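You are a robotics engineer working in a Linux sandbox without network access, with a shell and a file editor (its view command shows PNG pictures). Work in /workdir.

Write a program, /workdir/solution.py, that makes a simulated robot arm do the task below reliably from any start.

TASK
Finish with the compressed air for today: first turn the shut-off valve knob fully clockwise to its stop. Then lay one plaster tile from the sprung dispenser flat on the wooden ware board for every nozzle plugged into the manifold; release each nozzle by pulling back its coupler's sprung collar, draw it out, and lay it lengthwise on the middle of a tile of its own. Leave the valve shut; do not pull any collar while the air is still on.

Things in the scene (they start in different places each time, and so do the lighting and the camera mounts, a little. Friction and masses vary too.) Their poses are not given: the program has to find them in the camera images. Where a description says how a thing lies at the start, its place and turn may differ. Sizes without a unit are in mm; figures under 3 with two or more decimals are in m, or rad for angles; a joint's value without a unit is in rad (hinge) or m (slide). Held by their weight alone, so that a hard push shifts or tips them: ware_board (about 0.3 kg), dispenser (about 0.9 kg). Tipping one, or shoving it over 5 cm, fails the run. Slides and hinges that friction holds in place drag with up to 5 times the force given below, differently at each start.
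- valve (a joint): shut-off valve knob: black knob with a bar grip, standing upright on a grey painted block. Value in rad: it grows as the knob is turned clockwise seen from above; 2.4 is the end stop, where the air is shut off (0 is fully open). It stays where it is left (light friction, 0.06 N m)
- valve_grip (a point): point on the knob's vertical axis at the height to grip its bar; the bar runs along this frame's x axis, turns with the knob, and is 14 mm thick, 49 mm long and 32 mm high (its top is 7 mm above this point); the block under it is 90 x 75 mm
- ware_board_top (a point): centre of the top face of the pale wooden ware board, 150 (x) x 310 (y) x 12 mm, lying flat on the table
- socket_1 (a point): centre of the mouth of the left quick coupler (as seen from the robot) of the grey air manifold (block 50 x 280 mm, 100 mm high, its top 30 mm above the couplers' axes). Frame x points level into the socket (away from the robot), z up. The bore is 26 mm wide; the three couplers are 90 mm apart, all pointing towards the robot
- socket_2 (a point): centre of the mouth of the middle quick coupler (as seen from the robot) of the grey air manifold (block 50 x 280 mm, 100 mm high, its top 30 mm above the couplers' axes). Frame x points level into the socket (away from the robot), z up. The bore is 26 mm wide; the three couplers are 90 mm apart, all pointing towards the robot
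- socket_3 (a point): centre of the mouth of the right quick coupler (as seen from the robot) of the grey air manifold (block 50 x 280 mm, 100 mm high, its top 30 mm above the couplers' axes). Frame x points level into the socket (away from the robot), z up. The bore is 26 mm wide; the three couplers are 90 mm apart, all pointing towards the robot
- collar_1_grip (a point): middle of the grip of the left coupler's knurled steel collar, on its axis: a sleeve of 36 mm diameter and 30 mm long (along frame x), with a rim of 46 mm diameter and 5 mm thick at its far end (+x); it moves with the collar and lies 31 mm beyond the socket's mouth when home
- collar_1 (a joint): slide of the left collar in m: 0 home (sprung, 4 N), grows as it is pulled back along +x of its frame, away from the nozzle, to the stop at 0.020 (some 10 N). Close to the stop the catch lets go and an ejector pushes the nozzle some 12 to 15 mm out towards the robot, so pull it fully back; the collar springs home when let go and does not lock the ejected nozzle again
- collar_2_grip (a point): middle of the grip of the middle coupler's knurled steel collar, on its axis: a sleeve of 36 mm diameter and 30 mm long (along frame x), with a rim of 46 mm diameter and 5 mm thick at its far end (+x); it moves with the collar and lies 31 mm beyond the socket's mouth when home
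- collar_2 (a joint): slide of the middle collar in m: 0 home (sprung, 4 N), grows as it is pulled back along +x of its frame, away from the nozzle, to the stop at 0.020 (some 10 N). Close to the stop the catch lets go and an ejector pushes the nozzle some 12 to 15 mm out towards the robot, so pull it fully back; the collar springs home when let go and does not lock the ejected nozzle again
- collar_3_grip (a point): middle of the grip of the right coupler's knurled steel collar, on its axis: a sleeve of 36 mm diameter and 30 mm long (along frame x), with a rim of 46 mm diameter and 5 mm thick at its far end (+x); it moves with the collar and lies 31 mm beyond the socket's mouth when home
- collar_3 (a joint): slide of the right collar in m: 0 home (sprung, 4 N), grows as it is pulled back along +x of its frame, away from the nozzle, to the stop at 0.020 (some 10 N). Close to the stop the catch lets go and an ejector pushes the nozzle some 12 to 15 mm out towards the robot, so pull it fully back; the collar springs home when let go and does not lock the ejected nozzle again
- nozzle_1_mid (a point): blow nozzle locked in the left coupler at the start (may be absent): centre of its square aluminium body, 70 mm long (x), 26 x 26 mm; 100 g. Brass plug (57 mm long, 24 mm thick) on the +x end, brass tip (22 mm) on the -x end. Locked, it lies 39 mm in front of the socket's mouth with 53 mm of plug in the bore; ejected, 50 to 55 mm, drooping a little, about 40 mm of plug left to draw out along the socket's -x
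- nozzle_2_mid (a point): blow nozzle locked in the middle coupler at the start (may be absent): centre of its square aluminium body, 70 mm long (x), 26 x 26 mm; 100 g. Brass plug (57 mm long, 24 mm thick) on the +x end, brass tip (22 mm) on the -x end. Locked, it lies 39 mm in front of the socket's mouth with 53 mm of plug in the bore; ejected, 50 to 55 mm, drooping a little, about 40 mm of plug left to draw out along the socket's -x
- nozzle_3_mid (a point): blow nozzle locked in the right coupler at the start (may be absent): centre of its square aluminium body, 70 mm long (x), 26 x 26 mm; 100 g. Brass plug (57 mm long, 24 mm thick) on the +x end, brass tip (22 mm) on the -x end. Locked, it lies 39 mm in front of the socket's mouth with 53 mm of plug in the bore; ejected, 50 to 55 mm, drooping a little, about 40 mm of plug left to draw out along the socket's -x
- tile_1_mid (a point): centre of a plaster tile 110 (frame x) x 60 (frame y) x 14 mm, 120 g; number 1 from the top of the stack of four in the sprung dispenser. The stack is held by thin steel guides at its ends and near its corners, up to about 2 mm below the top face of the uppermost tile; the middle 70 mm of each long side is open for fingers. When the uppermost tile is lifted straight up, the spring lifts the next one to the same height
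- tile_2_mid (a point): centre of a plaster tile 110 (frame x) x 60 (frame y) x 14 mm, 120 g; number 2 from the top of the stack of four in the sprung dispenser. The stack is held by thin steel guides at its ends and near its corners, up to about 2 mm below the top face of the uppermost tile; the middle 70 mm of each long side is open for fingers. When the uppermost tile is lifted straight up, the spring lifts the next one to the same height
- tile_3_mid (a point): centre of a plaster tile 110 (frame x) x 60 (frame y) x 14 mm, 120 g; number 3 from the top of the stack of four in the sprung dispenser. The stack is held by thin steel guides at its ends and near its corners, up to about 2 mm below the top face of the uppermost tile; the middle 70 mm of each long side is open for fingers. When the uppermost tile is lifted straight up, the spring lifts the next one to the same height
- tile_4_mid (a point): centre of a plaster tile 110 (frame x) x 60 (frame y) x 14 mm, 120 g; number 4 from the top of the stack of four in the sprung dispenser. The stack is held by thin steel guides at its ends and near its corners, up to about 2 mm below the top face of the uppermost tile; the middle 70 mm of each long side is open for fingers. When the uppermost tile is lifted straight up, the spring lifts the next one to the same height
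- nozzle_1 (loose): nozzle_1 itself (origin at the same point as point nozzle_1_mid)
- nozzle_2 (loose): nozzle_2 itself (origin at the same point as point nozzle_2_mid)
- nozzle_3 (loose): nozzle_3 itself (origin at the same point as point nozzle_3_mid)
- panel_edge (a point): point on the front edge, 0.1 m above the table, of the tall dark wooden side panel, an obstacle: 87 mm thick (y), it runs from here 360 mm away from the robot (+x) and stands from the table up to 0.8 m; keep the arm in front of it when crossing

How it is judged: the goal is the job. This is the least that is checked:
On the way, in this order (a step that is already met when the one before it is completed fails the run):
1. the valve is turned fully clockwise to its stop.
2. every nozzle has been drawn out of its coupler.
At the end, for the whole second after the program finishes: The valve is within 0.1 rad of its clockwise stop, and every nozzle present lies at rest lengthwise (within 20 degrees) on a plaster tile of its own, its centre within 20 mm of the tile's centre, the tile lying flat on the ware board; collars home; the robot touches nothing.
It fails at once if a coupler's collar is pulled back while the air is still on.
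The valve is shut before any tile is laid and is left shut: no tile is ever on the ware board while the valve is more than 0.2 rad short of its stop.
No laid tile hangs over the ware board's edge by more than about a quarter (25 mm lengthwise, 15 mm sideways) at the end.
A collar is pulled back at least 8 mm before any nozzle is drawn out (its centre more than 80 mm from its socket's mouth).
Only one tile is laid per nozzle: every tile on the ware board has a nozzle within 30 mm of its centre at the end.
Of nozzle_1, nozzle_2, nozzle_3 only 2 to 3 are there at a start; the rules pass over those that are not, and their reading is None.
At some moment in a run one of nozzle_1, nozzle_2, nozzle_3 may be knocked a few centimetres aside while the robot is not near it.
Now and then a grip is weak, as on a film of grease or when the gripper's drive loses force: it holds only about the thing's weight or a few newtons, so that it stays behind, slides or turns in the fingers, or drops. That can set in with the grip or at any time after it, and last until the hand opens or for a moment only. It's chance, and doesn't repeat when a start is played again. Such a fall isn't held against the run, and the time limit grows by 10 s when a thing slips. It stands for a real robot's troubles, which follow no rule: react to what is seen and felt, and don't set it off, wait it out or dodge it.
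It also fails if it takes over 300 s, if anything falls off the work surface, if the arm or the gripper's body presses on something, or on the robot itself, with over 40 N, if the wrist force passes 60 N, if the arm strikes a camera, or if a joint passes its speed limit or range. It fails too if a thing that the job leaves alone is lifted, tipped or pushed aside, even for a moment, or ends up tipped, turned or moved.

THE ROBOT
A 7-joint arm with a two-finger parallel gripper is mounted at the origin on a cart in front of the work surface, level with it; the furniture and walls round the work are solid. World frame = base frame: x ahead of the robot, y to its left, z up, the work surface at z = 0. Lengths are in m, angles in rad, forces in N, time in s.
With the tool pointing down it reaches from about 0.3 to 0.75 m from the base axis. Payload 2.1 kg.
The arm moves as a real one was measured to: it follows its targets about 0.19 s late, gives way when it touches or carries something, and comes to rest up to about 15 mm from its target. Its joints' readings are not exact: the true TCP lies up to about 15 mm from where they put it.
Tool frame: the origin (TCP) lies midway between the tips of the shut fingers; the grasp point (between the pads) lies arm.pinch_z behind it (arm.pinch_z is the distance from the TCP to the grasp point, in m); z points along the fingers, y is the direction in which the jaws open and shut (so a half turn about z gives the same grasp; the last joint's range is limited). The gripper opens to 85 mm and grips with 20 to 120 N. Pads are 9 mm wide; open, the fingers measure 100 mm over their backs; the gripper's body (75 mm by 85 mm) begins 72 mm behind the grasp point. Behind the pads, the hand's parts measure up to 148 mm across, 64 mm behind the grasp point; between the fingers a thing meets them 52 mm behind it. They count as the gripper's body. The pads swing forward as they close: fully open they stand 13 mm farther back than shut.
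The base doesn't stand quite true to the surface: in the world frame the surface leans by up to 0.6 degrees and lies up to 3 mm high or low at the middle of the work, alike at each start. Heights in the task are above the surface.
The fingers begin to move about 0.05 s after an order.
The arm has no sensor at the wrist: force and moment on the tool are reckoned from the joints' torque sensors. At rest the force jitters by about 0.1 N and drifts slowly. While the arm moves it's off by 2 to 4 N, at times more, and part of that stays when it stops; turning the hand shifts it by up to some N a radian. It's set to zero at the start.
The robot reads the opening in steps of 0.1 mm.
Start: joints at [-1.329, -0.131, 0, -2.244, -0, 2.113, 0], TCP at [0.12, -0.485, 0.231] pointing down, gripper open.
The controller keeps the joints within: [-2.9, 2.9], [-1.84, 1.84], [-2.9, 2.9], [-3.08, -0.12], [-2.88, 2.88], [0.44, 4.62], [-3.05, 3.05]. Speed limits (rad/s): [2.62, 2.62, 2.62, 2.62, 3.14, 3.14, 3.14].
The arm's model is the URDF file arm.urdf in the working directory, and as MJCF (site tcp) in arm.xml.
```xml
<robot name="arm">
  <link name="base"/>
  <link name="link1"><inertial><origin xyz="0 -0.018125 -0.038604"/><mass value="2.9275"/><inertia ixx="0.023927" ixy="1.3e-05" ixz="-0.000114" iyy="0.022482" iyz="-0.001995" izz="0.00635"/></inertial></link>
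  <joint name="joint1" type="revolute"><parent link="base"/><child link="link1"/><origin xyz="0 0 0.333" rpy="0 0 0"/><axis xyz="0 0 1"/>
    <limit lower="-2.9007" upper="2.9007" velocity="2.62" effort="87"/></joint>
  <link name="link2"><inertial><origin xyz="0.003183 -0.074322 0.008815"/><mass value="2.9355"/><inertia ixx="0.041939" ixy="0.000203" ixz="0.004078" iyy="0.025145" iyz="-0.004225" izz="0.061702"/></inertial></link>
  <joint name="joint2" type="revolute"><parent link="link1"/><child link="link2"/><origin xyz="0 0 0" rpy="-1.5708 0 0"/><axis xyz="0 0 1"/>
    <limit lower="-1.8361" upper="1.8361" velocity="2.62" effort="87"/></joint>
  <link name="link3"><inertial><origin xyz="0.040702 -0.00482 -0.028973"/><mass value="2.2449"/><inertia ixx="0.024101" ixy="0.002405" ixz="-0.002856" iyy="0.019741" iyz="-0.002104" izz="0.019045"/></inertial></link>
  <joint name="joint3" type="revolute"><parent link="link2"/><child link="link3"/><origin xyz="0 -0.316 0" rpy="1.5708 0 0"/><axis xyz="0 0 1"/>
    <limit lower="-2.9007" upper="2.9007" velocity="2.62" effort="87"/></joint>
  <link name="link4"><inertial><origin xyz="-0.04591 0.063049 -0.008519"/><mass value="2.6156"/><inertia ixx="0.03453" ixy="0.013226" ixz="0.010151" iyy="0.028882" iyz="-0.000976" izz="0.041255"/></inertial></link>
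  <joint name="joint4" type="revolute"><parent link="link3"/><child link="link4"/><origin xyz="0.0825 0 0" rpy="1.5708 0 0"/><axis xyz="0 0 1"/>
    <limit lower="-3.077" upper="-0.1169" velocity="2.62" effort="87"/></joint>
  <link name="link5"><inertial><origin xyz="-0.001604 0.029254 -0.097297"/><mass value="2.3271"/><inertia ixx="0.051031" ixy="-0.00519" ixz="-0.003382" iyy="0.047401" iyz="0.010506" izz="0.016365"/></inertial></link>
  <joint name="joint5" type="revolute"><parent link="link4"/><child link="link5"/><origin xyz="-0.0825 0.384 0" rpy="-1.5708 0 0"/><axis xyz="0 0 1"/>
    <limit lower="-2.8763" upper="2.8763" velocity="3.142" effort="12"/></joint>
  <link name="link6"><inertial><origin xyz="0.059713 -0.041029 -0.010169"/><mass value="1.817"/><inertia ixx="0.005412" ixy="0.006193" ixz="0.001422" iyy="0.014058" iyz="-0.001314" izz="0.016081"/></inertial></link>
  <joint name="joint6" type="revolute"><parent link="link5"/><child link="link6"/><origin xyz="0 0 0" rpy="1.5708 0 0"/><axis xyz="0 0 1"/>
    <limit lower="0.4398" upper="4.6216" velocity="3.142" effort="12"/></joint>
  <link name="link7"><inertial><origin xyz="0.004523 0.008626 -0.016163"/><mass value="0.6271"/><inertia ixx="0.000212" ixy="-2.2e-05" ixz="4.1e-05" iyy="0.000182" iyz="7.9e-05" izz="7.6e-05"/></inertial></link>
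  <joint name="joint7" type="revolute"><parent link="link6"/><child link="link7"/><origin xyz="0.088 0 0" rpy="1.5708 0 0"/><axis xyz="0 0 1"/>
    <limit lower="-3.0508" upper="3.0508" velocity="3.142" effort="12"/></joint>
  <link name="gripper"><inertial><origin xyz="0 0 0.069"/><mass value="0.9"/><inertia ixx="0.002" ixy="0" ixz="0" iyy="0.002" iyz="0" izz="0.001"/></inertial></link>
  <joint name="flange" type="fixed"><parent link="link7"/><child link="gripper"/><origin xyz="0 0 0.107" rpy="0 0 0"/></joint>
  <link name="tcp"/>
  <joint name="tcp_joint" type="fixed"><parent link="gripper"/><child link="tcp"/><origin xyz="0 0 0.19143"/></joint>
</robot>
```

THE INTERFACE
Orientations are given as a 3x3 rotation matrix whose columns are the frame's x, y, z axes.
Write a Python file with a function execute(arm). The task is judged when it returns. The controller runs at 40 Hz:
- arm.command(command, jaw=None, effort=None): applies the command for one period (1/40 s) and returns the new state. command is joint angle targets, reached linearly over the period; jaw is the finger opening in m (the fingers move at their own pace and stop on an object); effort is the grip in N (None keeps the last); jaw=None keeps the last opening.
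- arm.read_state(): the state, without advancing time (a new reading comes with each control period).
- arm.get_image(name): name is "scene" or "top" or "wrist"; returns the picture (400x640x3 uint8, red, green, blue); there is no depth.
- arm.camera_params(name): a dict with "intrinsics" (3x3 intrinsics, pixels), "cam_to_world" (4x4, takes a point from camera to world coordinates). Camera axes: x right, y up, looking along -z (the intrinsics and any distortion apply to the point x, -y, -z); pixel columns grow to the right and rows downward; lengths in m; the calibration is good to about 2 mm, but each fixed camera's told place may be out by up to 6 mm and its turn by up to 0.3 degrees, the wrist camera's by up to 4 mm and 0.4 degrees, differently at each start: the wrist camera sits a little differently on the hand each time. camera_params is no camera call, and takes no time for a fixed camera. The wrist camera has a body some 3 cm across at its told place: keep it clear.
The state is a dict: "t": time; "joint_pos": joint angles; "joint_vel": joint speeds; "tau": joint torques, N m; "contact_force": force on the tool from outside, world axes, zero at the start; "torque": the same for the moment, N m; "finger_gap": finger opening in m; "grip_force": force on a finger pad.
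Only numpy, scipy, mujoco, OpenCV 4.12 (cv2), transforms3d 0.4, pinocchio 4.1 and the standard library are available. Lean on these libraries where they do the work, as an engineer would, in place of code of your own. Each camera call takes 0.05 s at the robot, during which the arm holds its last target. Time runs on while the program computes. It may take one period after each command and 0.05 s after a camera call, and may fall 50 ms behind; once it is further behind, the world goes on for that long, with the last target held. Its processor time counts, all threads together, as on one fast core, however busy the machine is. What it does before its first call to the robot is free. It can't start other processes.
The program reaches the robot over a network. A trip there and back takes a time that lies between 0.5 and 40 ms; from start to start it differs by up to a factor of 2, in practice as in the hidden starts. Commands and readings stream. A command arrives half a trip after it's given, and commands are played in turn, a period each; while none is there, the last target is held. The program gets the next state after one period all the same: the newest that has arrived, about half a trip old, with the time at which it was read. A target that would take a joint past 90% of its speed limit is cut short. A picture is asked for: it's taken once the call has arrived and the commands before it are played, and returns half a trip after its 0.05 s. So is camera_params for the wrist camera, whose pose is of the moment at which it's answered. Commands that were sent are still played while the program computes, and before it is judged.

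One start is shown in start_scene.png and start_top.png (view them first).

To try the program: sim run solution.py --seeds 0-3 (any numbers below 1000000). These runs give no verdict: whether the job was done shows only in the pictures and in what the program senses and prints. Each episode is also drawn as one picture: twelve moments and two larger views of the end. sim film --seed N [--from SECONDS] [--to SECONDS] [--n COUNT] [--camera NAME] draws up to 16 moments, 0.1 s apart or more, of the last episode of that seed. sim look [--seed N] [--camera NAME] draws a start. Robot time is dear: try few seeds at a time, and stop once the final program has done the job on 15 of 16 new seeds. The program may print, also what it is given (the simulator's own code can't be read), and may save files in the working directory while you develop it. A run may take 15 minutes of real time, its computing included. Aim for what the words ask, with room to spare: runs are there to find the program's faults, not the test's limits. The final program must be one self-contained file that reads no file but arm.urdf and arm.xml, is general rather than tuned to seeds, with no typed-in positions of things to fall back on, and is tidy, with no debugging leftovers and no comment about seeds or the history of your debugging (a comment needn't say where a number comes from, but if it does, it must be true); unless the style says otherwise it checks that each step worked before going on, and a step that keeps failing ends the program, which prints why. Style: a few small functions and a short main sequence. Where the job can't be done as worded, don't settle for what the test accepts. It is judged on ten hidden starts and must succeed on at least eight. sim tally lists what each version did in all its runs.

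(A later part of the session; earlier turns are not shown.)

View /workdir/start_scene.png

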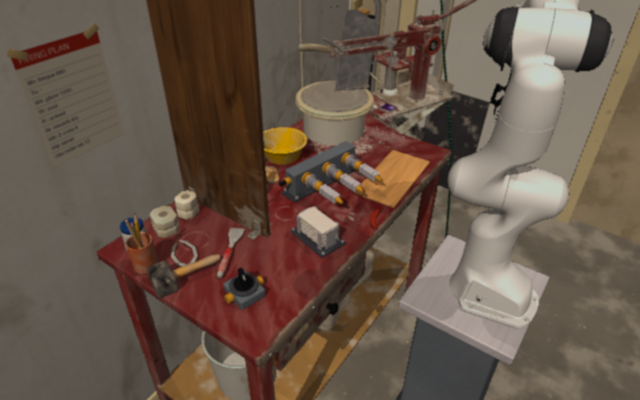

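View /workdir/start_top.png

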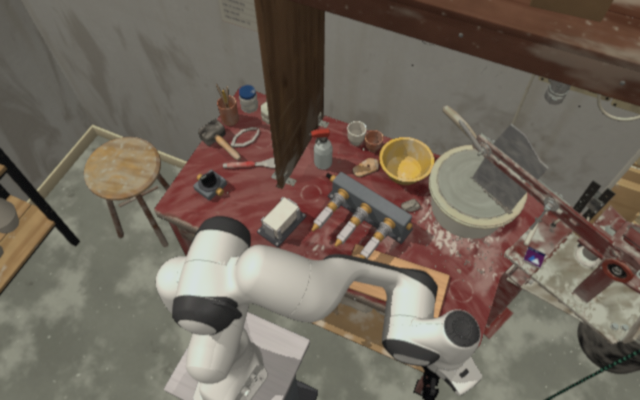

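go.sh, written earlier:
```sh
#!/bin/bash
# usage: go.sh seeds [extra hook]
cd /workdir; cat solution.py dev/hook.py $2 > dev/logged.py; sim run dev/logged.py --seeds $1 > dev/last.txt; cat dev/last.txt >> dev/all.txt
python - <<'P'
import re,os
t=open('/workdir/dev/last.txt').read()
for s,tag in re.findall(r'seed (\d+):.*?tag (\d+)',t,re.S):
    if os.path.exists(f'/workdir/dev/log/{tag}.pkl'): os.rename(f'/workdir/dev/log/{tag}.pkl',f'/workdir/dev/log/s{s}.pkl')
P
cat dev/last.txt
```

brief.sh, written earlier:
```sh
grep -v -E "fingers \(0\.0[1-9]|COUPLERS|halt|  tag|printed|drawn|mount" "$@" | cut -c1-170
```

```bash
cd /workdir && cat -n solution.py
```

```bash
cd /workdir && ls dev dev/log pics && cat dev/hook.py dev/drop.py dev/go.sh dev/brief.sh dev/show.py && sim tally
```

```text
     1	"""Shut the air valve, then lay every nozzle on a plaster tile of its own on the ware board.
     2	
     3	The fixed cameras give a rough layout; each thing is measured again with the wrist camera from
     4	just above it, which cancels the error of the joint readings. A pose is [x, y, z, yaw].
     5	"""
     6	import itertools
     7	from collections import deque
     8	from contextlib import suppress
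     9	
    10	import cv2
    11	import mujoco
    12	import numpy as np
    13	from scipy.optimize import least_squares
    14	from scipy.spatial.transform import Rotation
    15	
    16	cv2.setNumThreads(1)
    17	MM = 0.001
    18	TRIES = 4
    19	MATCH = 0.32  # the least template score that counts as seeing a thing
    20	REACH = 0.75
    21	
    22	
    23	class Failure(Exception):
    24	    """The job cannot go on."""
    25	
    26	
    27	class Mishap(Exception):
    28	    """One attempt went wrong; the step may be tried again."""
    29	
    30	
    31	class Contact(Mishap):
    32	    """A move ended early against something."""
    33	
    34	
    35	# ---------------------------------------------------------------- shapes
    36	# A model is a list of convex parts, each (colour, corner points), with sizes in mm. Things with rounded
    37	# edges look a little small: their sizes are set so that the heights seen agree with heights touched.
    38	
    39	def box(x, y, z):
    40	    return MM * np.array(list(itertools.product(x, y, z)), float)
    41	
    42	
    43	def rod(axis, ends, radii, centre=(0, 0, 0)):
    44	    angle = np.linspace(0, 2 * np.pi, 20, endpoint=False)
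    45	    rings = [np.c_[0 * angle + end, r * np.cos(angle), r * np.sin(angle)] for end, r in zip(ends, radii)]
    46	    return MM * (np.roll(np.vstack(rings), axis, axis=1) + centre)
    47	
    48	
    49	def moved(model, x, y):
    50	    return [(colour, points + [x, y, 0]) for colour, points in model]
    51	
    52	
    53	LANES = (-0.09, 0.0, 0.09)  # the couplers along the manifold, right to left
    54	LOCKED, RELEASED, COLLAR = -0.039, -0.045, 0.031  # along a lane, from the socket's mouth
    55	NOZZLE_HALF, PLUG_END = 0.013, 0.092  # from the nozzle's centre
    56	BALANCE = 0.01  # a nozzle is gripped this far towards its heavy plug
    57	VALVE_STOP = 2.4  # the pointer's turn from the long axis of the valve's block
    58	BOARD = [("wood", box((-73.8, 73.8), (-153.2, 153.2), (-12, 0)))]
    59	TILE = [("grey", box((-53.7, 53.7), (-29.3, 29.3), (0,)))]
    60	PLASTER = [("pale", box((-54.1, 54.1), (-29.6, 29.6), (0,)))]
    61	GUIDES = ([("pale", box(x, (-19, 19), (-2,))) for x in ((-60, -57), (57, 60))]
    62	          + [("pale", box(x, y, (-2,))) for x in ((-54, -40), (40, 54)) for y in ((-35, -32), (32, 35))])
    63	STACK = [("pale", box((-55, 55), (-30, 30), (-50, 0))), ("grey", box((-66, 66), (-44, 44), (-76, -68)))]
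    64	BODY = [("grey", box((-34, 34), (-12.2, 12.2), (-12.2, 12.2)))]
    65	TIP = [("brass", rod(0, (-56.4, -35), (2.7, 9.3)))]
    66	PLUG = [("brass", rod(0, (35, 91.5), (11.6, 11.6)))]
    67	NOZZLE = BODY + TIP + PLUG
    68	COUPLER = [("brass", rod(0, (0, 16), (16, 16))), ("grey", rod(0, (16, 46), (18, 18))),
    69	           ("grey", rod(0, (43, 48), (23, 23))), ("brass", rod(0, (48, 70), (16, 16))),
    70	           ("brass", rod(0, (70, 76), (22, 22)))]
    71	COUPLERS = [part for lane in LANES for part in moved(COUPLER, 0, lane)]
    72	MANIFOLD = COUPLERS + [("grey", box((76, 126), (-140, 140), (-70, 30)))]
    73	VALVE = [("grey", box((-44.3, 44.3), (-36.8, 36.8), (-77, -50))), ("dark", rod(2, (-48, -38), (26.6, 26.6))),
    74	         ("brass", rod(1, (37, 53), (11, 11), (0, 0, -64))), ("brass", rod(1, (-53, -37), (11, 11), (0, 0, -64)))]
    75	POINTER = [("pale", box((2, 22), (-1.7, 1.7), (0,))), ("dark", box((-24.5, 24.5), (-7, 7), (-32, 0)))]
    76	OPEN_PADS = [("dark", box((-4.5, 4.5), (y,), (-57, -13))) for y in (-43.6, 43.6)]  # tool frame
    77	
    78	
    79	def spin(yaw):
    80	    return Rotation.from_euler("z", yaw).as_matrix()
    81	
    82	
    83	def to_world(pose, points):
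    84	    return np.asarray(points) @ spin(pose[3]).T + pose[:3]
    85	
    86	
    87	def to_local(pose, points):
    88	    return (np.asarray(points) - pose[:3]) @ spin(pose[3])
    89	
    90	
    91	def offset(pose, x=0.0, y=0.0, z=0.0):
    92	    return np.r_[to_world(pose, [x, y, z]), pose[3]]
    93	
    94	
    95	def at_height(pose, z):
    96	    return np.r_[pose[:2], z, pose[3]]
    97	
    98	
    99	def wrap(angle, period):
   100	    return (angle + period / 2) % period - period / 2
   101	
   102	
   103	def ramp(value, low, high):
   104	    return np.clip((value - low) / (high - low), 0, 1)
   105	
   106	
   107	# ---------------------------------------------------------------- vision
   108	
   109	class View:
   110	    """A calibrated picture with soft colour masks; colour ratios are little changed by shadows."""
   111	
   112	    def __init__(self, image, intrinsics, cam_to_world):
   113	        self.rgb = image.astype(np.float32)
   114	        self.eye = cam_to_world[:3, 3]
   115	        self.lens = intrinsics @ (cam_to_world[:3, :3] * [1, -1, -1]).T
   116	        r, g, b = cv2.split(cv2.GaussianBlur(self.rgb, (0, 0), 0.7) + 8)
   117	        red = np.log(r / g)
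   118	        yellow = np.log(g / b) * (1 + 0.6 * ramp(g, 230, 263))  # overexposure washes yellow out
   119	        neutral = ramp(red, 0.35, 0.15) * ramp(yellow, 0.29, 0.17)
   120	        self.masks = dict(
   121	            grey=neutral * ramp(g, 40, 65),
   122	            pale=neutral * ramp(np.log(g / 70), 0, 1.2),
   123	            dark=ramp(np.maximum(r, g), 80, 50) * ramp(red, 0.45, 0.25),
   124	            wood=ramp(yellow, 0.15, 0.28) * ramp(r, 80, 120),
   125	            brass=ramp(yellow, 0.33, 0.53) * ramp(r, 70, 110),
   126	            brown=ramp(yellow, 0.1, 0.2) * ramp(r, 130, 100))
   127	
   128	    def project(self, points):
   129	        rays = (points - self.eye) @ self.lens.T
   130	        return rays[..., :2] / rays[..., 2:]
   131	
   132	    def far_to_near(self, model, pose):
   133	        return sorted(model, key=lambda part: -np.linalg.norm(to_world(pose, part[1].mean(0)) - self.eye))
   134	
   135	    def hide(self, model, pose):
   136	        """Blank out a thing that is already accounted for."""
   137	        for (_, points), mask in itertools.product(model, self.masks.values()):
   138	            cv2.fillConvexPoly(mask, cv2.convexHull(np.int32(self.project(to_world(pose, points)))), 0)
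   139	
   140	    def shows(self, model, pose):
   141	        """Whether the middle of every part has the right colour."""
   142	        cores = [(colour, to_world(pose, (points + points.mean(0)) / 2)) for colour, points in model]
   143	        return all(sample(self.masks[colour], self.project(core)[None]).mean() > 0.4 for colour, core in cores)
   144	
   145	
   146	def sample(layer, pixels):
   147	    return cv2.remap(layer, np.float32(pixels), None, cv2.INTER_LINEAR)
   148	
   149	
   150	def stencils(view, model, pose, half, step):
   151	    """For each colour, weights that reward it inside the model's outline and punish it just outside."""
   152	    colours = sorted({colour for colour, _ in model})
   153	    label = np.full((2 * half + 1,) * 2, -1, np.int8)
   154	    for colour, points in view.far_to_near(model, pose):
   155	        rays = to_world(pose, points) - view.eye
   156	        flat = view.eye[:2] + rays[:, :2] * (pose[2] - view.eye[2]) / rays[:, 2:] - pose[:2]
   157	        cv2.fillConvexPoly(label, cv2.convexHull(np.int32(16 * (flat / step + half))), colours.index(colour), shift=4)
   158	    for i, colour in enumerate(colours):
   159	        inside = np.float32(label == i)
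   160	        ring = cv2.dilate(inside, np.ones((7, 7))) - inside
   161	        yield colour, (inside / max(inside.sum(), 1) - ring / max(ring.sum(), 1)) / len(colours)
   162	
   163	
   164	def search(views, model, guess, reach, turn, step=0.002):
   165	    """Best template match at the guess's height, within reach and turn of it: (pose, score up to 1)."""
   166	    half = int(1.2 * max(np.linalg.norm(points, axis=1).max() for _, points in model) / step) + 4
   167	    nx, ny = (np.broadcast_to(reach, 2) / step).astype(int)
   168	    x, y = np.meshgrid(np.arange(-nx - half, nx + half + 1), np.arange(-ny - half, ny + half + 1))
   169	    turns = np.linspace(-turn, turn, 2 * int(turn / 0.09) + 1)
   170	    score = np.zeros((len(turns), 2 * ny + 1, 2 * nx + 1))
   171	    for view in views:
   172	        pixels = view.project(guess[:3] + step * np.dstack([x, y, 0 * x]))
   173	        flat = {colour: sample(view.masks[colour], pixels) for colour, _ in model}
   174	        for i, yaw in enumerate(turns):
   175	            for colour, weights in stencils(view, model, guess + [0, 0, 0, yaw], half, step):
   176	                score[i] += cv2.matchTemplate(flat[colour], weights, cv2.TM_CCORR) / len(views)
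   177	    i, row, column = np.unravel_index(score.argmax(), score.shape)
   178	    return guess + [(column - nx) * step, (row - ny) * step, 0, turns[i]], score.max()
   179	
   180	
   181	def outline(view, model, pose):
   182	    """For each part, points (model frame) and outward pixel normals along its visible outline."""
   183	    covered = np.zeros(view.rgb.shape[:2], np.uint8)
   184	    for colour, points in view.far_to_near(model, pose)[::-1]:
   185	        pixels = view.project(to_world(pose, points))
   186	        hull = cv2.convexHull(np.float32(pixels), returnPoints=False).ravel()
   187	        spots, normals = [], []
   188	        for a, b in zip(hull, np.roll(hull, -1)):
   189	            side = pixels[b] - pixels[a]
   190	            length = np.linalg.norm(side) + 1e-6
   191	            count = int(length / 2) + 1
   192	            spots += [points[a] + (points[b] - points[a]) * (k + 0.5) / count for k in range(count)]
   193	            normals += [[side[1] / length, -side[0] / length]] * count
   194	        spots, normals = np.array(spots), np.array(normals)
   195	        free = sample(covered, view.project(to_world(pose, spots))[None])[0] == 0
   196	        cv2.fillConvexPoly(covered, np.int32(pixels[hull].round()), 1)
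   197	        if free.any():
   198	            yield colour, spots[free], normals[free]
   199	
   200	
   201	def edges(view, model, pose, span):
   202	    """The picture's edges within span pixels of the outline: model points, normals, pixels, strengths."""
   203	    steps = np.arange(-span - 2, span + 2.1, 0.5)
   204	    found = []
   205	    for colour, spots, normals in outline(view, model, pose):
   206	        start = view.project(to_world(pose, spots))
   207	        lines = start[:, None] + steps[:, None] * normals[:, None]
   208	        rgb, member = sample(view.rgb, lines), sample(view.masks[colour], lines)
   209	        leaving = np.clip(member[:, :-8] - member[:, 8:], 0, 1)
   210	        slope = np.linalg.norm(rgb[:, 2:-6] - rgb[:, 6:-2], axis=2) * np.minimum(leaving, 0.25)
   211	        peak = (slope * np.exp(-(steps[4:-4] / span) ** 2)).argmax(1)[:, None]
   212	        crest = np.maximum(slope - 0.6 * np.take_along_axis(slope, peak, 1), 0) + 1e-9
   213	        crest *= abs(np.arange(slope.shape[1]) - peak) <= 3
   214	        shift = crest @ steps[4:-4] / crest.sum(1)
   215	        strength = ramp(np.take_along_axis(leaving, peak, 1)[:, 0], 0.1, 0.4)
   216	        found.append((spots, normals, start + shift[:, None] * normals, strength))
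   217	    return [np.concatenate(column) for column in zip(*found)]
   218	
   219	
   220	def refine(view, model, guess, slack):
   221	    """Fit the model's outline to the picture's edges; its apparent size gives the height."""
   222	    pose = guess
   223	    for span in (4, 3, 3, 2, 2):
   224	        spots, normals, pixels, strength = edges(view, model, pose, span)
   225	
   226	        def misfit(p):
   227	            across = ((view.project(to_world(p, spots)) - pixels) * normals).sum(1)
   228	            return np.r_[strength * across, (p - guess) / slack]
   229	
   230	        pose = least_squares(misfit, pose, loss="cauchy", f_scale=span / 4, x_scale=slack).x
   231	    return pose
   232	
   233	
   234	def locate(view, model, guess, reach=0.035, turn=0.3, lift=0.008, marks=None):
   235	    """The thing's pose, within reach, turn and lift of the guess, or None. It is recognised by its marks."""
   236	    marks = marks or model
   237	    levels = 0.01 * np.arange(-int(lift / 0.01), int(lift / 0.01) + 1)
   238	    rough, _ = max((search([view], marks, offset(guess, z=z), reach, turn) for z in levels), key=lambda hit: hit[1])
   239	    pose = refine(view, model, rough, (0.02, 0.02, lift + 1e-5, 0.3))
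   240	    return pose if search([view], marks, pose, 0.002, 0)[1] > MATCH else None
   241	
   242	
   243	def find_panel(views):
   244	    """x, y of the front edge of the tall brown volume that both fixed cameras see."""
   245	    grid = np.mgrid[0.4:0.9:0.004, -0.5:0.5:0.004, 0.15:0.45:0.03].transpose(1, 2, 3, 0)
   246	    brown = [sample(view.masks["brown"], view.project(grid.reshape(len(grid), -1, 3))) for view in views]
   247	    solid = np.min([layer.reshape(grid.shape[:3]).mean(2) for layer in brown], axis=0) > 0.5
   248	    count, label, stats, _ = cv2.connectedComponentsWithStats(np.uint8(solid))
   249	    if count < 2:
   250	        raise Failure("the side panel was not found")
   251	    cells = grid[label == 1 + stats[1:, cv2.CC_STAT_AREA].argmax()][:, 0, :2]
   252	    return cells[cells[:, 0] < cells[:, 0].min() + 0.02].mean(0)
   253	
   254	
   255	# ---------------------------------------------------------------- the robot
   256	
   257	class Robot:
   258	    """Moves the downward-pointing hand, making up for the soft joints' friction and sag."""
   259	
   260	    # Fitted to the arm's logged response and to wrist pictures taken from several poses.
   261	    JOINT_STIFFNESS = np.diag([40, 30, 50, 25, 35, 25, 10])
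   262	    FLANGE_STIFFNESS = np.diag([400, 400, 400, 15, 15, 15])
   263	    FRICTION = np.array([0.7, 0.98, 0.6, 0.76, 0.6, 0.76, 0.32])
   264	    SAG = np.array([0, 0, 1.9])
   265	    READING_ERROR = np.radians([0.6, 0.35, 0.33, -0.15, 0.52, -0.63, 0])
   266	    HAND_ROOM = 0.115  # what the hand and its camera need around the tool axis, 0.19 m above the tips
   267	
   268	    def __init__(self, arm):
   269	        self.model = mujoco.MjModel.from_xml_path("arm.xml")
   270	        self.data = mujoco.MjData(self.model)
   271	        self.arm, self.state = arm, arm.read_state()
   272	        self.target = self.joints()
   273	        self.recent = deque([self.target] * 8, maxlen=8)
   274	        self.goal = self.pose()
   275	        self.trim, self.push = np.zeros(7), np.zeros(3)
   276	        self.jaw, self.effort = 0.085, 40
   277	        self.held = None  # the width of the load, while there is one
< truncated lines 278-402 >
...fset(pose, z=-0.006), 0.015, limit=5)
   403	        self.let_go()
   404	
   405	    def let_go(self, spare=0.018):
   406	        """Open the fingers a little and rise to cruising height."""
   407	        if self.held:
   408	            self.parted = self.goal
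   409	        self.fingers(min(self.state["finger_gap"] + spare, 0.085))
   410	        self.move(at_height(self.goal, max(self.cruise, self.goal[2])), 0.15, limit=40)
   411	        self.jaw = 0.085
   412	
   413	    def fixed_view(self, name):
   414	        camera = self.arm.camera_params(name)
   415	        return View(self.arm.get_image(name), camera["intrinsics"], camera["cam_to_world"])
   416	
   417	    def look(self):
   418	        self.settle(0.004)
   419	        image = self.arm.get_image("wrist")
   420	        self.state = self.arm.read_state()
   421	        return View(image, self.intrinsics, self.tool_frame(self.joints()) @ self.mount)
   422	
   423	    def calibrate_wrist_camera(self):
   424	        """The camera's intrinsics and its pose on the hand, corrected by where it sees the open pads."""
   425	        camera = self.arm.camera_params("wrist")
   426	        mount = np.linalg.inv(self.tool_frame(self.state["joint_pos"])) @ camera["cam_to_world"]
   427	        view = View(self.arm.get_image("wrist"), camera["intrinsics"], mount)
   428	        rough, _ = search([view], OPEN_PADS, np.zeros(4), 0.008, 0, 0.0005)
   429	        mount[:3, 3] -= refine(view, OPEN_PADS, rough, (0.005, 0.005, 0.005, 1e-4))[:3]
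   430	        return camera["intrinsics"], mount
   431	
   432	
   433	# ---------------------------------------------------------------- the job
   434	# Where the tool's centre point goes, in height above the thing's own origin.
   435	KNOB_GRIP, TILE_GRIP, COLLAR_GRIP, NOZZLE_GRIP = -0.02, -0.014, -0.012, -0.009
   436	
   437	
   438	class Bench:
   439	    """Where things are, as last seen."""
   440	
   441	    def __init__(self, views):
   442	        def find(name, model, height, turn):
   443	            pose, score = search(views, model, np.array([0.5, 0, height, 0]), (0.2, 0.55), turn, 0.004)
   444	            if score < 0.22:
   445	                raise Failure(f"the {name} was not found")
   446	            return pose
   447	
   448	        self.panel = find_panel(views)
   449	        self.valve = find("valve", VALVE, 0.074, np.pi / 2)
   450	        self.stack = find("dispenser", STACK, 0.074, np.pi / 2)
   451	        self.manifold = find("manifold", MANIFOLD, 0.07, 0.8)
   452	        self.board = find("ware board", BOARD, 0.012, np.pi / 2)
   453	        self.plugged = []  # lanes that still hold a nozzle
   454	        self.tiles = []  # tiles on the board
   455	        self.served = 0  # how many of them should have a nozzle by now
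   456	
   457	    def over_board(self, pose, margin=0.0):
   458	        return (abs(to_local(self.board, pose[:3])[:2]) < np.array([0.075, 0.155]) + margin).all()
   459	
   460	
   461	def retry(step, robot, *args):
   462	    """Run the step until it gets through without a mishap."""
   463	    name = step.__name__.replace("_", " ")
   464	    for _ in range(TRIES):
   465	        try:
   466	            return step(robot, *args)
   467	        except Mishap as mishap:
   468	            print(f"{name}: {mishap}")
   469	            robot.let_go()
   470	    raise Failure(f"'{name}' failed {TRIES} times")
   471	
   472	
   473	def need(pose, name):
   474	    if pose is None:
   475	        raise Mishap(f"the {name} is not where it was expected")
   476	    return pose
   477	
   478	
   479	def facing_out(pose):
   480	    """The same grasp with the wrist camera on the robot's side."""
   481	    return np.r_[pose[:3], wrap(pose[3], np.pi)]
   482	
   483	
   484	def lies_on(pose, place, distance, angle):
   485	    near = pose is not None and np.linalg.norm((pose - place)[:2]) < distance and abs(pose[2] - place[2]) < 0.008
   486	    return near and abs(wrap(pose[3] - place[3], np.pi)) < angle
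   487	
   488	
   489	def look_at_manifold(robot, bench, lane):
   490	    robot.travel(offset(bench.manifold, COLLAR, lane), 0.01)
   491	    view = robot.look()
   492	    bench.manifold = need(locate(view, COUPLERS, bench.manifold, turn=0.2), "manifold")
   493	    return view
   494	
   495	
   496	def survey(robot, bench):
   497	    """Measure the board and the manifold from close by, and see which couplers hold a nozzle."""
   498	    robot.travel(bench.board, 0.05)
   499	    bench.board = need(locate(robot.look(), BOARD, bench.board), "ware board")
   500	    view = look_at_manifold(robot, bench, 0)
   501	    robot.cruise = bench.manifold[2] + 0.06
   502	    bench.plugged = [lane for lane in LANES if nozzle_in_lane(view, bench, lane) is not None]
   503	    if not bench.plugged:
   504	        raise Mishap("no nozzle is seen in the manifold")
   505	
   506	
   507	def look_at_valve(robot, bench):
   508	    """The direction of the knob's white pointer."""
   509	    robot.travel(bench.valve * [1, 1, 1, 0], 0.01)
   510	    view = robot.look()
   511	    bench.valve = need(locate(view, VALVE, bench.valve), "valve")
   512	    rough, _ = search([view], POINTER, bench.valve, 0.004, np.pi, 0.0007)
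   513	    return refine(view, POINTER[:1], rough, (0.005, 0.005, 0.001, 0.3))[3]
   514	
   515	
   516	def shut_valve(robot, bench):
   517	    """Turn the knob clockwise until its stop is felt, then see that the pointer agrees."""
   518	    best = np.arctan2(bench.valve[1], bench.valve[0]) + VALVE_STOP / 2  # leaves the wrist room for the whole turn
   519	    start = best + wrap(look_at_valve(robot, bench) - best, np.pi)
   520	    robot.grasp(np.r_[bench.valve[:2], bench.valve[2] + KNOB_GRIP, start], 0.014, 100, spare=0.03)
   521	    torque_before = robot.state["torque"][2]
   522	    while robot.state["torque"][2] - torque_before < 1.0:
   523	        follow = 0.1 * (robot.pose() - robot.goal)[:2]
   524	        robot.goal = robot.goal + np.r_[follow, 0, -0.45 / 40]
   525	        robot.step()
   526	        if abs(robot.state["finger_gap"] - robot.held) > 0.008 or start - robot.goal[3] > VALVE_STOP + 0.2:
   527	            robot.halt()
   528	            raise Mishap("the knob did not follow the fingers")
   529	    robot.halt()
   530	    robot.let_go(0.03)
   531	    short = wrap(look_at_valve(robot, bench) - bench.valve[3] + VALVE_STOP, np.pi)
   532	    if abs(short) > 0.1:
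   533	        raise Mishap(f"the pointer is {short:.2f} rad from its stop")
   534	    robot.parted = None
   535	
   536	
   537	def clear_of_lanes(bench, slot, lanes, front):
   538	    """Whether a tile, its nozzle and the hand at the slot miss the lanes, which begin at x = front."""
   539	    patch = np.mgrid[-0.06:0.1:9j, -0.04:0.04:5j, 0:1].reshape(3, -1).T
   540	    x, y, _ = to_local(bench.manifold, to_world(slot, patch)).T
   541	    return not any(((x > front - 0.01) & (abs(y - lane) < 0.05)).any() for lane in lanes)
   542	
   543	
   544	def plan_slots(bench):
   545	    """Places for the tiles' top faces, right to left: clear of the manifold, in reach and well apart."""
   546	    count = len(bench.plugged)
   547	    rows = [[offset(bench.board, -0.01, y, 0.014) for y in np.linspace(right, left, count)]
   548	            for left in np.arange(0.115, -0.05, -0.005)
   549	            for right in np.arange(left - 0.075 * (count - 1), -0.116, -0.005)]
   550	    rows = [row for row in rows if clear_of_lanes(bench, row[-1], LANES, 0)]
   551	    if not rows:
   552	        raise Failure("the manifold leaves no room for the tiles on the board")
   553	
   554	    def fault(row):
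   555	        too_far = max(np.linalg.norm(row[0][:2]) - REACH + 0.005, 0)
   556	        return 10 * too_far + abs(np.linalg.norm(row[-1] - row[0]) - 0.2) - 0.1 * row[0][1]
   557	
   558	    return min(rows, key=fault)
   559	
   560	
   561	def find_stray(robot, bench, model, marks, spots, lift, known):
   562	    """Look down on each spot in turn for a loose thing other than the known (model, pose) ones."""
   563	    known = known + [(MANIFOLD, bench.manifold), (VALVE, bench.valve), (STACK, bench.stack)]
   564	
   565	    def spot_it(guess, reach, turn, lift):
   566	        view = robot.look()
   567	        for thing in known:
   568	            view.hide(*thing)
   569	        pose = locate(view, model, guess, reach, turn, lift, marks)
   570	        graspable = pose is not None and view.shows(model, pose) and np.linalg.norm(robot.lean(pose)) < 0.3
   571	        return pose if graspable else None
   572	
   573	    for spot in spots:
   574	        robot.travel(spot * [1, 1, 1, 0], 0.08)
   575	        pose = spot_it(at_height(spot, bench.board[2] + lift), 0.16, np.pi, lift)
   576	        if pose is not None:
   577	            robot.travel(facing_out(pose))
   578	            pose = spot_it(pose, 0.02, 0.2, 0.015)
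   579	        if pose is not None:
   580	            return pose
   581	    return None
   582	
   583	
   584	def lay_tile(robot, bench, slot):
   585	    """Lay a tile at the slot: the one that has just gone astray, or else the dispenser's top one."""
   586	    tile = None
   587	    if robot.parted is not None:
   588	        tile = find_stray(robot, bench, PLASTER, PLASTER, [robot.parted], 0.045, [(TILE, t) for t in bench.tiles])
   589	        robot.parted = tile if tile is not None and bench.over_board(tile, margin=0.045) else None
   590	    if tile is None:
   591	        robot.travel(bench.stack)
   592	        tile = need(locate(robot.look(), PLASTER + GUIDES, bench.stack, turn=0.6), "top tile")
   593	        bench.stack = at_height(tile, bench.stack[2])
   594	    robot.grasp(offset(facing_out(tile), z=TILE_GRIP), 0.06, 50)
   595	    robot.set_down(offset(slot, z=TILE_GRIP))
   596	    tile = locate(robot.look(), TILE, slot)
   597	    if not lies_on(tile, slot, 0.012, 0.15):
   598	        raise Mishap("the tile does not lie in its place")
   599	    bench.tiles.append(tile)
   600	    robot.parted = None
   601	
   602	
   603	def nozzle_in_lane(view, bench, lane):
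   604	    """How far along the lane its nozzle lies, or None if the coupler is empty."""
   605	    pose = locate(view, BODY + TIP, offset(bench.manifold, -0.06, lane), 0.03, 0.1)
   606	    if pose is None or not view.shows(BODY + TIP, pose):
   607	        return None
   608	    along, across, up = to_local(bench.manifold, pose[:3])
   609	    return along if abs(across - lane) < 0.015 and up > -0.03 else None
   610	
   611	
   612	def pull_collar(robot, bench, lane):
   613	    robot.grasp(offset(bench.manifold, COLLAR, lane, COLLAR_GRIP), 0.036, 60)
   614	    home = robot.goal
   615	    robot.move(offset(home, 0.028), 0.03, push=spin(home[3]) @ [12, 0, 0], limit=35)
   616	    robot.move(home, 0.05, limit=35)
   617	    robot.let_go()
   618	
   619	
   620	def move_nozzle(robot, bench, lane, tile):
   621	    """Release the lane's nozzle, draw it out and set it down on the tile."""
   622	    along = nozzle_in_lane(look_at_manifold(robot, bench, lane), bench, lane)
   623	    if along is None:
   624	        return
   625	    if along > RELEASED:
   626	        pull_collar(robot, bench, lane)
   627	        along = need(nozzle_in_lane(look_at_manifold(robot, bench, lane), bench, lane), "nozzle")
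   628	        if along > RELEASED:
   629	            raise Mishap("the nozzle is still locked")
   630	    droop = along * 0.002 / max(PLUG_END + along, 0.008)  # from the plug's play in the bore
   631	    robot.grasp(offset(bench.manifold, along + BALANCE, lane, droop + NOZZLE_GRIP), 0.026, 60)
   632	    robot.move(offset(robot.goal, -PLUG_END - 0.016 - along), 0.04)
   633	    nozzle = need(locate(robot.look(), BODY + TIP, offset(robot.goal, -BALANCE, 0, -NOZZLE_GRIP), turn=0.1), "nozzle")
   634	    if to_local(bench.manifold, nozzle[:3])[0] > -PLUG_END - 0.006:
   635	        raise Mishap("the nozzle stayed behind")
   636	    robot.set_down(offset(tile, -to_local(robot.pose(), nozzle[:3])[0], 0, NOZZLE_HALF + NOZZLE_GRIP))
   637	
   638	
   639	def check_board(robot, bench):
   640	    """See that each served tile has its nozzle; pick up and lay again any that has not."""
   641	    for _ in range(TRIES):
   642	        robot.travel(offset(bench.board, 0.01), 0.08)
   643	        view = robot.look()
   644	        bench.tiles = [need(locate(view, TILE, tile, 0.025, lift=0), "tile") for tile in bench.tiles]
   645	        known, bare = [(BODY + TIP, offset(bench.manifold, LOCKED, lane)) for lane in bench.plugged], []
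   646	        for tile in bench.tiles[:bench.served]:
   647	            place = offset(tile, z=NOZZLE_HALF)
   648	            nozzle = locate(view, NOZZLE, place, 0.02, np.pi, 0, TIP + PLUG)
   649	            if lies_on(nozzle, place, 0.012, 0.2) and view.shows(BODY, nozzle):
   650	                known.append((NOZZLE, nozzle))
   651	            else:
   652	                bare.append(tile)
   653	        if not bare:
   654	            return
   655	        print("check board: a nozzle is off its tile")
   656	        spots = [spot for spot in (robot.parted, bare[0], offset(bench.manifold, -0.06)) if spot is not None]
   657	        nozzle = need(find_stray(robot, bench, NOZZLE, TIP + PLUG, spots, 0.02, known), "stray nozzle")
   658	        nozzle[2] = max(nozzle[2], bench.board[2] + NOZZLE_HALF - (0 if bench.over_board(nozzle) else 0.014))
   659	        tile = min(bare, key=lambda tile: np.linalg.norm((tile - nozzle)[:2]))
   660	        depth = np.clip(tile[2] + 0.003 - nozzle[2], NOZZLE_GRIP, 0.003)  # keeps the fingertips above the tiles
   661	        grip = facing_out(offset(nozzle, BALANCE, 0, depth))
   662	        robot.grasp(grip, 0.026, 60, spare=0.016)
   663	        robot.set_down(offset(tile, -to_local(grip, nozzle[:3])[0], 0, NOZZLE_HALF + depth))
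   664	    raise Mishap("a nozzle will not stay on its tile")
   665	
   666	
   667	def execute(arm):
   668	    robot = Robot(arm)
   669	    try:
   670	        bench = Bench([robot.fixed_view("scene"), robot.fixed_view("top")])
   671	        robot.panel, robot.cruise = bench.panel, bench.manifold[2] + 0.07
   672	        retry(survey, robot, bench)
   673	        slots = plan_slots(bench)
   674	        retry(shut_valve, robot, bench)
   675	        while bench.plugged:
   676	            # A place that lies under a plugged nozzle gets its tile once that nozzle is gone.
   677	            while slots and (len(bench.tiles) == bench.served or clear_of_lanes(bench, slots[0], bench.plugged, -0.11)):
   678	                retry(lay_tile, robot, bench, slots.pop(0))
   679	            retry(move_nozzle, robot, bench, bench.plugged.pop(0), bench.tiles[bench.served])
   680	            bench.served += 1
   681	            retry(check_board, robot, bench)
   682	            robot.parted = None
   683	    except (Failure, Mishap) as reason:
   684	        print(f"Stopped: {reason}")
```

```text
dev:
a1.py
a10.py
a11.py
a2.py
a3.py
a4.py
a5.py
a6.py
a7.py
a8.py
a9.py
all.txt
ba.py
brief.sh
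drop.py
fake.py
geo.py
go.sh
hook.py
last.txt
log
logged.py
m0.png
m1.png
nostray.py
o.png
o0.png
o1.png
ortho0.py
p0.py
p1.py
p1_0.pkl
p1_1.pkl
p2.py
p2.txt
show.py
start
t1.py
t2.py
t3.py
t4.py
t5.py
touch.py
tr.py
vis.py
w0_scene_0.png
w0_top_0.png
w0_top_21.png
w0_wrist_0.png
w0_wrist_10.png
w0_wrist_13.png
w0_wrist_15.png
w0_wrist_18.png
w0_wrist_21.png
w0_wrist_3.png
w0_wrist_6.png
w0_wrist_9.png
w1_scene_0.png
w1_top_0.png
w1_top_21.png
w1_wrist_0.png
w1_wrist_10.png
w1_wrist_13.png
w1_wrist_15.png
w1_wrist_18.png
w1_wrist_21.png
w1_wrist_3.png
w1_wrist_6.png
w1_wrist_9.png

dev/log:
s1.pkl
s16.pkl
s19.pkl
s1t.pkl
s2.pkl
s3.pkl
s6.pkl
s7.pkl
s9.pkl

pics:
film_24_1.png
film_28_1.png
film_28_2.png
film_30_1.png
film_30_3.png
film_34_16.png
film_34_19.png
film_34_6.png
film_34_7.png
film_38_16.png
film_38_2.png
film_38_3.png
film_38_9.png
film_3_0.png
film_3_1.png
film_42_1.png
film_42_16.png
film_42_2.png
film_42_7.png
look_1.png
look_10.png
look_11.png
look_12.png
look_13.png
look_14.png
look_15.png
look_16.png
look_17.png
look_18.png
look_19.png
look_2.png
look_20.png
look_21.png
look_22.png
look_23.png
look_24.png
look_25.png
look_26.png
look_3.png
look_4.png
look_5.png
look_6.png
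look_7.png
look_8.png
look_9.png
part_0_2.png
part_1_1.png
part_2_3.png

# ======================= development logging (appended to a copy of the solution) =======================
import pickle as _pk, traceback as _tb
np.set_printoptions(precision=4, suppress=True, linewidth=170)
_F=[None]
class _S(list):
    def __init__(s,k): s.k=k
    def append(s,x):
        list.append(s,x); _pk.dump((s.k,x),_F[0])
        if s.k!='steps' or len(s)%8==0: _F[0].flush()
_L={k:_S(k) for k in ('steps','views','fits')}; _R=[None]
_names={id(v):k for k,v in list(globals().items()) if k.isupper() and isinstance(v,list)}
def _t(): return '%6.1f'%_R[0].state['t']
def _wrapm(cls,name,after):
    f=getattr(cls,name)
    def g(self,*a,**k):
        r=f(self,*a,**k); after(self,r,*a,**k); return r
    setattr(cls,name,g)
_wrapm(Robot,'__init__',lambda s,r,a:_R.__setitem__(0,s))
_wrapm(Robot,'step',lambda s,r:_L['steps'].append((s.goal,s.state,s.target,s.jaw,s.held)))
_wrapm(View,'__init__',lambda s,r,*a:(setattr(s,'n',len(_L['views'])),_L['views'].append(a+((_R[0].state['t'],_R[0].state['joint_pos']) if _R[0] else (0,None)))))
_wrapm(Robot,'calibrate_wrist_camera',lambda s,r:(_L.__setitem__('mount',r[1]),print('mount',r[1][:3,3]*1000-[-69.311,-19.279,-172.116])))
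_wrapm(Bench,'__init__',lambda s,r,a:print('rough',s.panel,s.valve,s.stack,s.manifold,s.board))
_VERB=True
_wrapm(Robot,'fingers',lambda s,r,*a,**k:_VERB and print(_t(),'  fingers',a,'%.1f'%(r*1000),'err',((s.pose()-s.goal)*1000).round(1),'z %.4f'%s.pose()[2],'F',s.state['contact_force'].round(1)))
_ref=refine
def refine(view,model,guess,*a,**k):
    p=_ref(view,model,guess,*a,**k); _L['fits'].append((view.n,model,p)); return p
_loc=locate
def locate(view,model,guess,*a,**k):
    p=_loc(view,model,guess,*a,**k); q=_L['fits'][-1][2]
    print(_t(),'v%d'%view.n,_names.get(id(model),'front'),q,'d',((q-guess)*1000).round(1),'score %.2f'%search([view],k.get('marks') or (a[3] if len(a)>3 else None) or model,q,.002,0)[1],'NONE' if p is None else ''); return p
_lav=look_at_valve
def look_at_valve(r,b):
    p=_lav(r,b); print(_t(),'valve reading',p,'short',wrap(p-b.valve[3]+2.4,np.pi)); return p
_ps=plan_slots
def plan_slots(b):
    s=_ps(b); print('plugged',b.plugged,'slots',[to_local(b.board,x[:3])[1].round(3) for x in s]); return s
_ex=execute
def execute(arm):
    tag='%05d'%(abs(arm.camera_params('scene')['cam_to_world'][:3,3].sum())*1e6%1e5); print('tag',tag); _F[0]=open(f'dev/log/{tag}.pkl','wb')
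    try: _ex(arm)
    except Exception: print(_tb.format_exc())
    print(_t(),'end')
    _F[0].close()

_wrapm(Robot,'halt',lambda s,r:print(_t(),'  halt',s.goal))
_fs=find_stray
def find_stray(*a):
    print(_t(),'STRAY SEARCH'); p=_fs(*a); print(_t(),'stray',p); return p
# forced drops: (width, nth grasp of that width, seconds after the grasp)
_PLANS={'23437':[(.06,1,2.3),(.026,1,.9),(.026,3,4.2)],      # seed 1
        '90145':[(.06,1,3.4),(.06,3,.75),(.026,1,2.6)],      # seed 2
        '76074':[(.06,2,2.9),(.026,1,1.15),(.026,3,5.0)],    # seed 7
        '95295':[(.06,1,4.4),(.026,2,4.3),(.036,1,.3)]}      # seed 16
_cnt={};_due=[None]
def _after(s,r,pose,width,*a,**k):
    _cnt[width]=_cnt.get(width,0)+1;_due[0]=None
    for w,n,dt in _PLANS[os.path.basename(_F[0].name)[:5]]:
        if (w,n)==(width,_cnt[width]): _due[0]=s.state['t']+dt; print(_t(),'WILL DROP',w,'in',dt)
import os
_wrapm(Robot,'grasp',_after)
class _A:
    def __init__(s,a): s.a=a
    def __getattr__(s,k): return getattr(s.a,k)
    def command(s,q,jaw=None,effort=None):
        t=s.a.read_state()['t']
        if _due[0] and _due[0]<t<_due[0]+.4 and _R[0].held: jaw=_R[0].held+.006
        return s.a.command(q,jaw,effort)
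_ex2=execute
def execute(arm): _ex2(_A(arm))
#!/bin/bash
# usage: go.sh seeds [extra hook]
cd /workdir; cat solution.py dev/hook.py $2 > dev/logged.py; sim run dev/logged.py --seeds $1 > dev/last.txt; cat dev/last.txt >> dev/all.txt
python - <<'P'
import re,os
t=open('/workdir/dev/last.txt').read()
for s,tag in re.findall(r'seed (\d+):.*?tag (\d+)',t,re.S):
    if os.path.exists(f'/workdir/dev/log/{tag}.pkl'): os.rename(f'/workdir/dev/log/{tag}.pkl',f'/workdir/dev/log/s{s}.pkl')
P
cat dev/last.txt
grep -v -E "fingers \(0\.0[1-9]|COUPLERS|halt|  tag|printed|drawn|mount" "$@" | cut -c1-170
import sys,pickle; sys.path.insert(0,'.')
from solution import *
def load(seed):
    L=dict(steps=[],views=[],fits=[]);f=open(f'dev/log/s{seed}.pkl','rb')
    try:
        while 1:
            x=pickle.load(f)
            if isinstance(x,dict): return x
            L[x[0]].append(x[1])
    except Exception: return L
def overlay(L,i,k=1.5,crop=(60,340,110,510)):
    a=L['views'][i];v=View(*a[:3]);im=cv2.resize(a[0][...,::-1],None,fx=k,fy=k,interpolation=cv2.INTER_CUBIC)
    for n,m,p in L['fits']:
        if n==i:
            for c,sp,_ in outline(v,m,p):
                for x in v.project(to_world(p,sp)): cv2.circle(im,tuple(np.int32((x+.5)*k)),0,(255,0,0) if c in('wood','brass') else (0,200,0),-1)
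    im=im[int(crop[0]*k):int(crop[1]*k),int(crop[2]*k):int(crop[3]*k)].copy()
    cv2.putText(im,f'v{i} t={a[3]:.1f}',(5,18),0,.6,(0,255,255),2); return im
def sheet(ims,w=3):
    ims=ims+[0*ims[0]]*(-len(ims)%w); cv2.imwrite('dev/m0.png',np.vstack([np.hstack(ims[r:r+w]) for r in range(0,len(ims),w)]))
if __name__=='__main__':
    L=load(sys.argv[1])
    idx=[int(x) for x in sys.argv[2:]] or range(3,len(L['views']))
    sheet([overlay(L,i,1.25,(30,350,110,510)) for i in idx],4) if len(idx)>6 else sheet([overlay(L,i,1.5,(0,400,0,640)) for i in idx],2)
version 1, dev/p0.py: 1 runs, on seeds 0; peak wrist force 0 N, highest fall 0 mm, largest shift of a thing to be left alone 0 mm
version 2, dev/p1.py: 2 runs, on seeds 0-1; peak wrist force 1 N, highest fall 0 mm, largest shift of a thing to be left alone 0 mm
version 3, dev/p2.py: 20 runs, on seeds 0-19; peak wrist force 0 N, highest fall 0 mm, largest shift of a thing to be left alone 0 mm
version 4, dev/logged.py: 1 runs, on seeds 1; peak wrist force 20 N, highest fall 0 mm, largest shift of a thing to be left alone 0 mm
version 5, dev/logged.py: 2 runs, on seeds 1-2; peak wrist force 0 N, highest fall 0 mm, largest shift of a thing to be left alone 0 mm
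version 6, dev/logged.py: 2 runs, on seeds 1-2; peak wrist force 20 N, highest fall 1 mm, largest shift of a thing to be left alone 0 mm
version 7, dev/logged.py: 2 runs, on seeds 1,3; peak wrist force 44 N, highest fall 0 mm, largest shift of a thing to be left alone 0 mm
version 8, dev/logged.py: 4 runs, on seeds 6-7,16,19; peak wrist force 21 N, highest fall 0 mm, largest shift of a thing to be left alone 3 mm
version 9, dev/logged.py: 4 runs, on seeds 2-3,9,16; peak wrist force 22 N, highest fall 1 mm, largest shift of a thing to be left alone 0 mm
version 10, dev/logged.py: 4 runs, on seeds 1-2,7,16; peak wrist force 22 N, highest fall 635 mm, largest shift of a thing to be left alone 0 mm
The program as it stands hasn't run.
```

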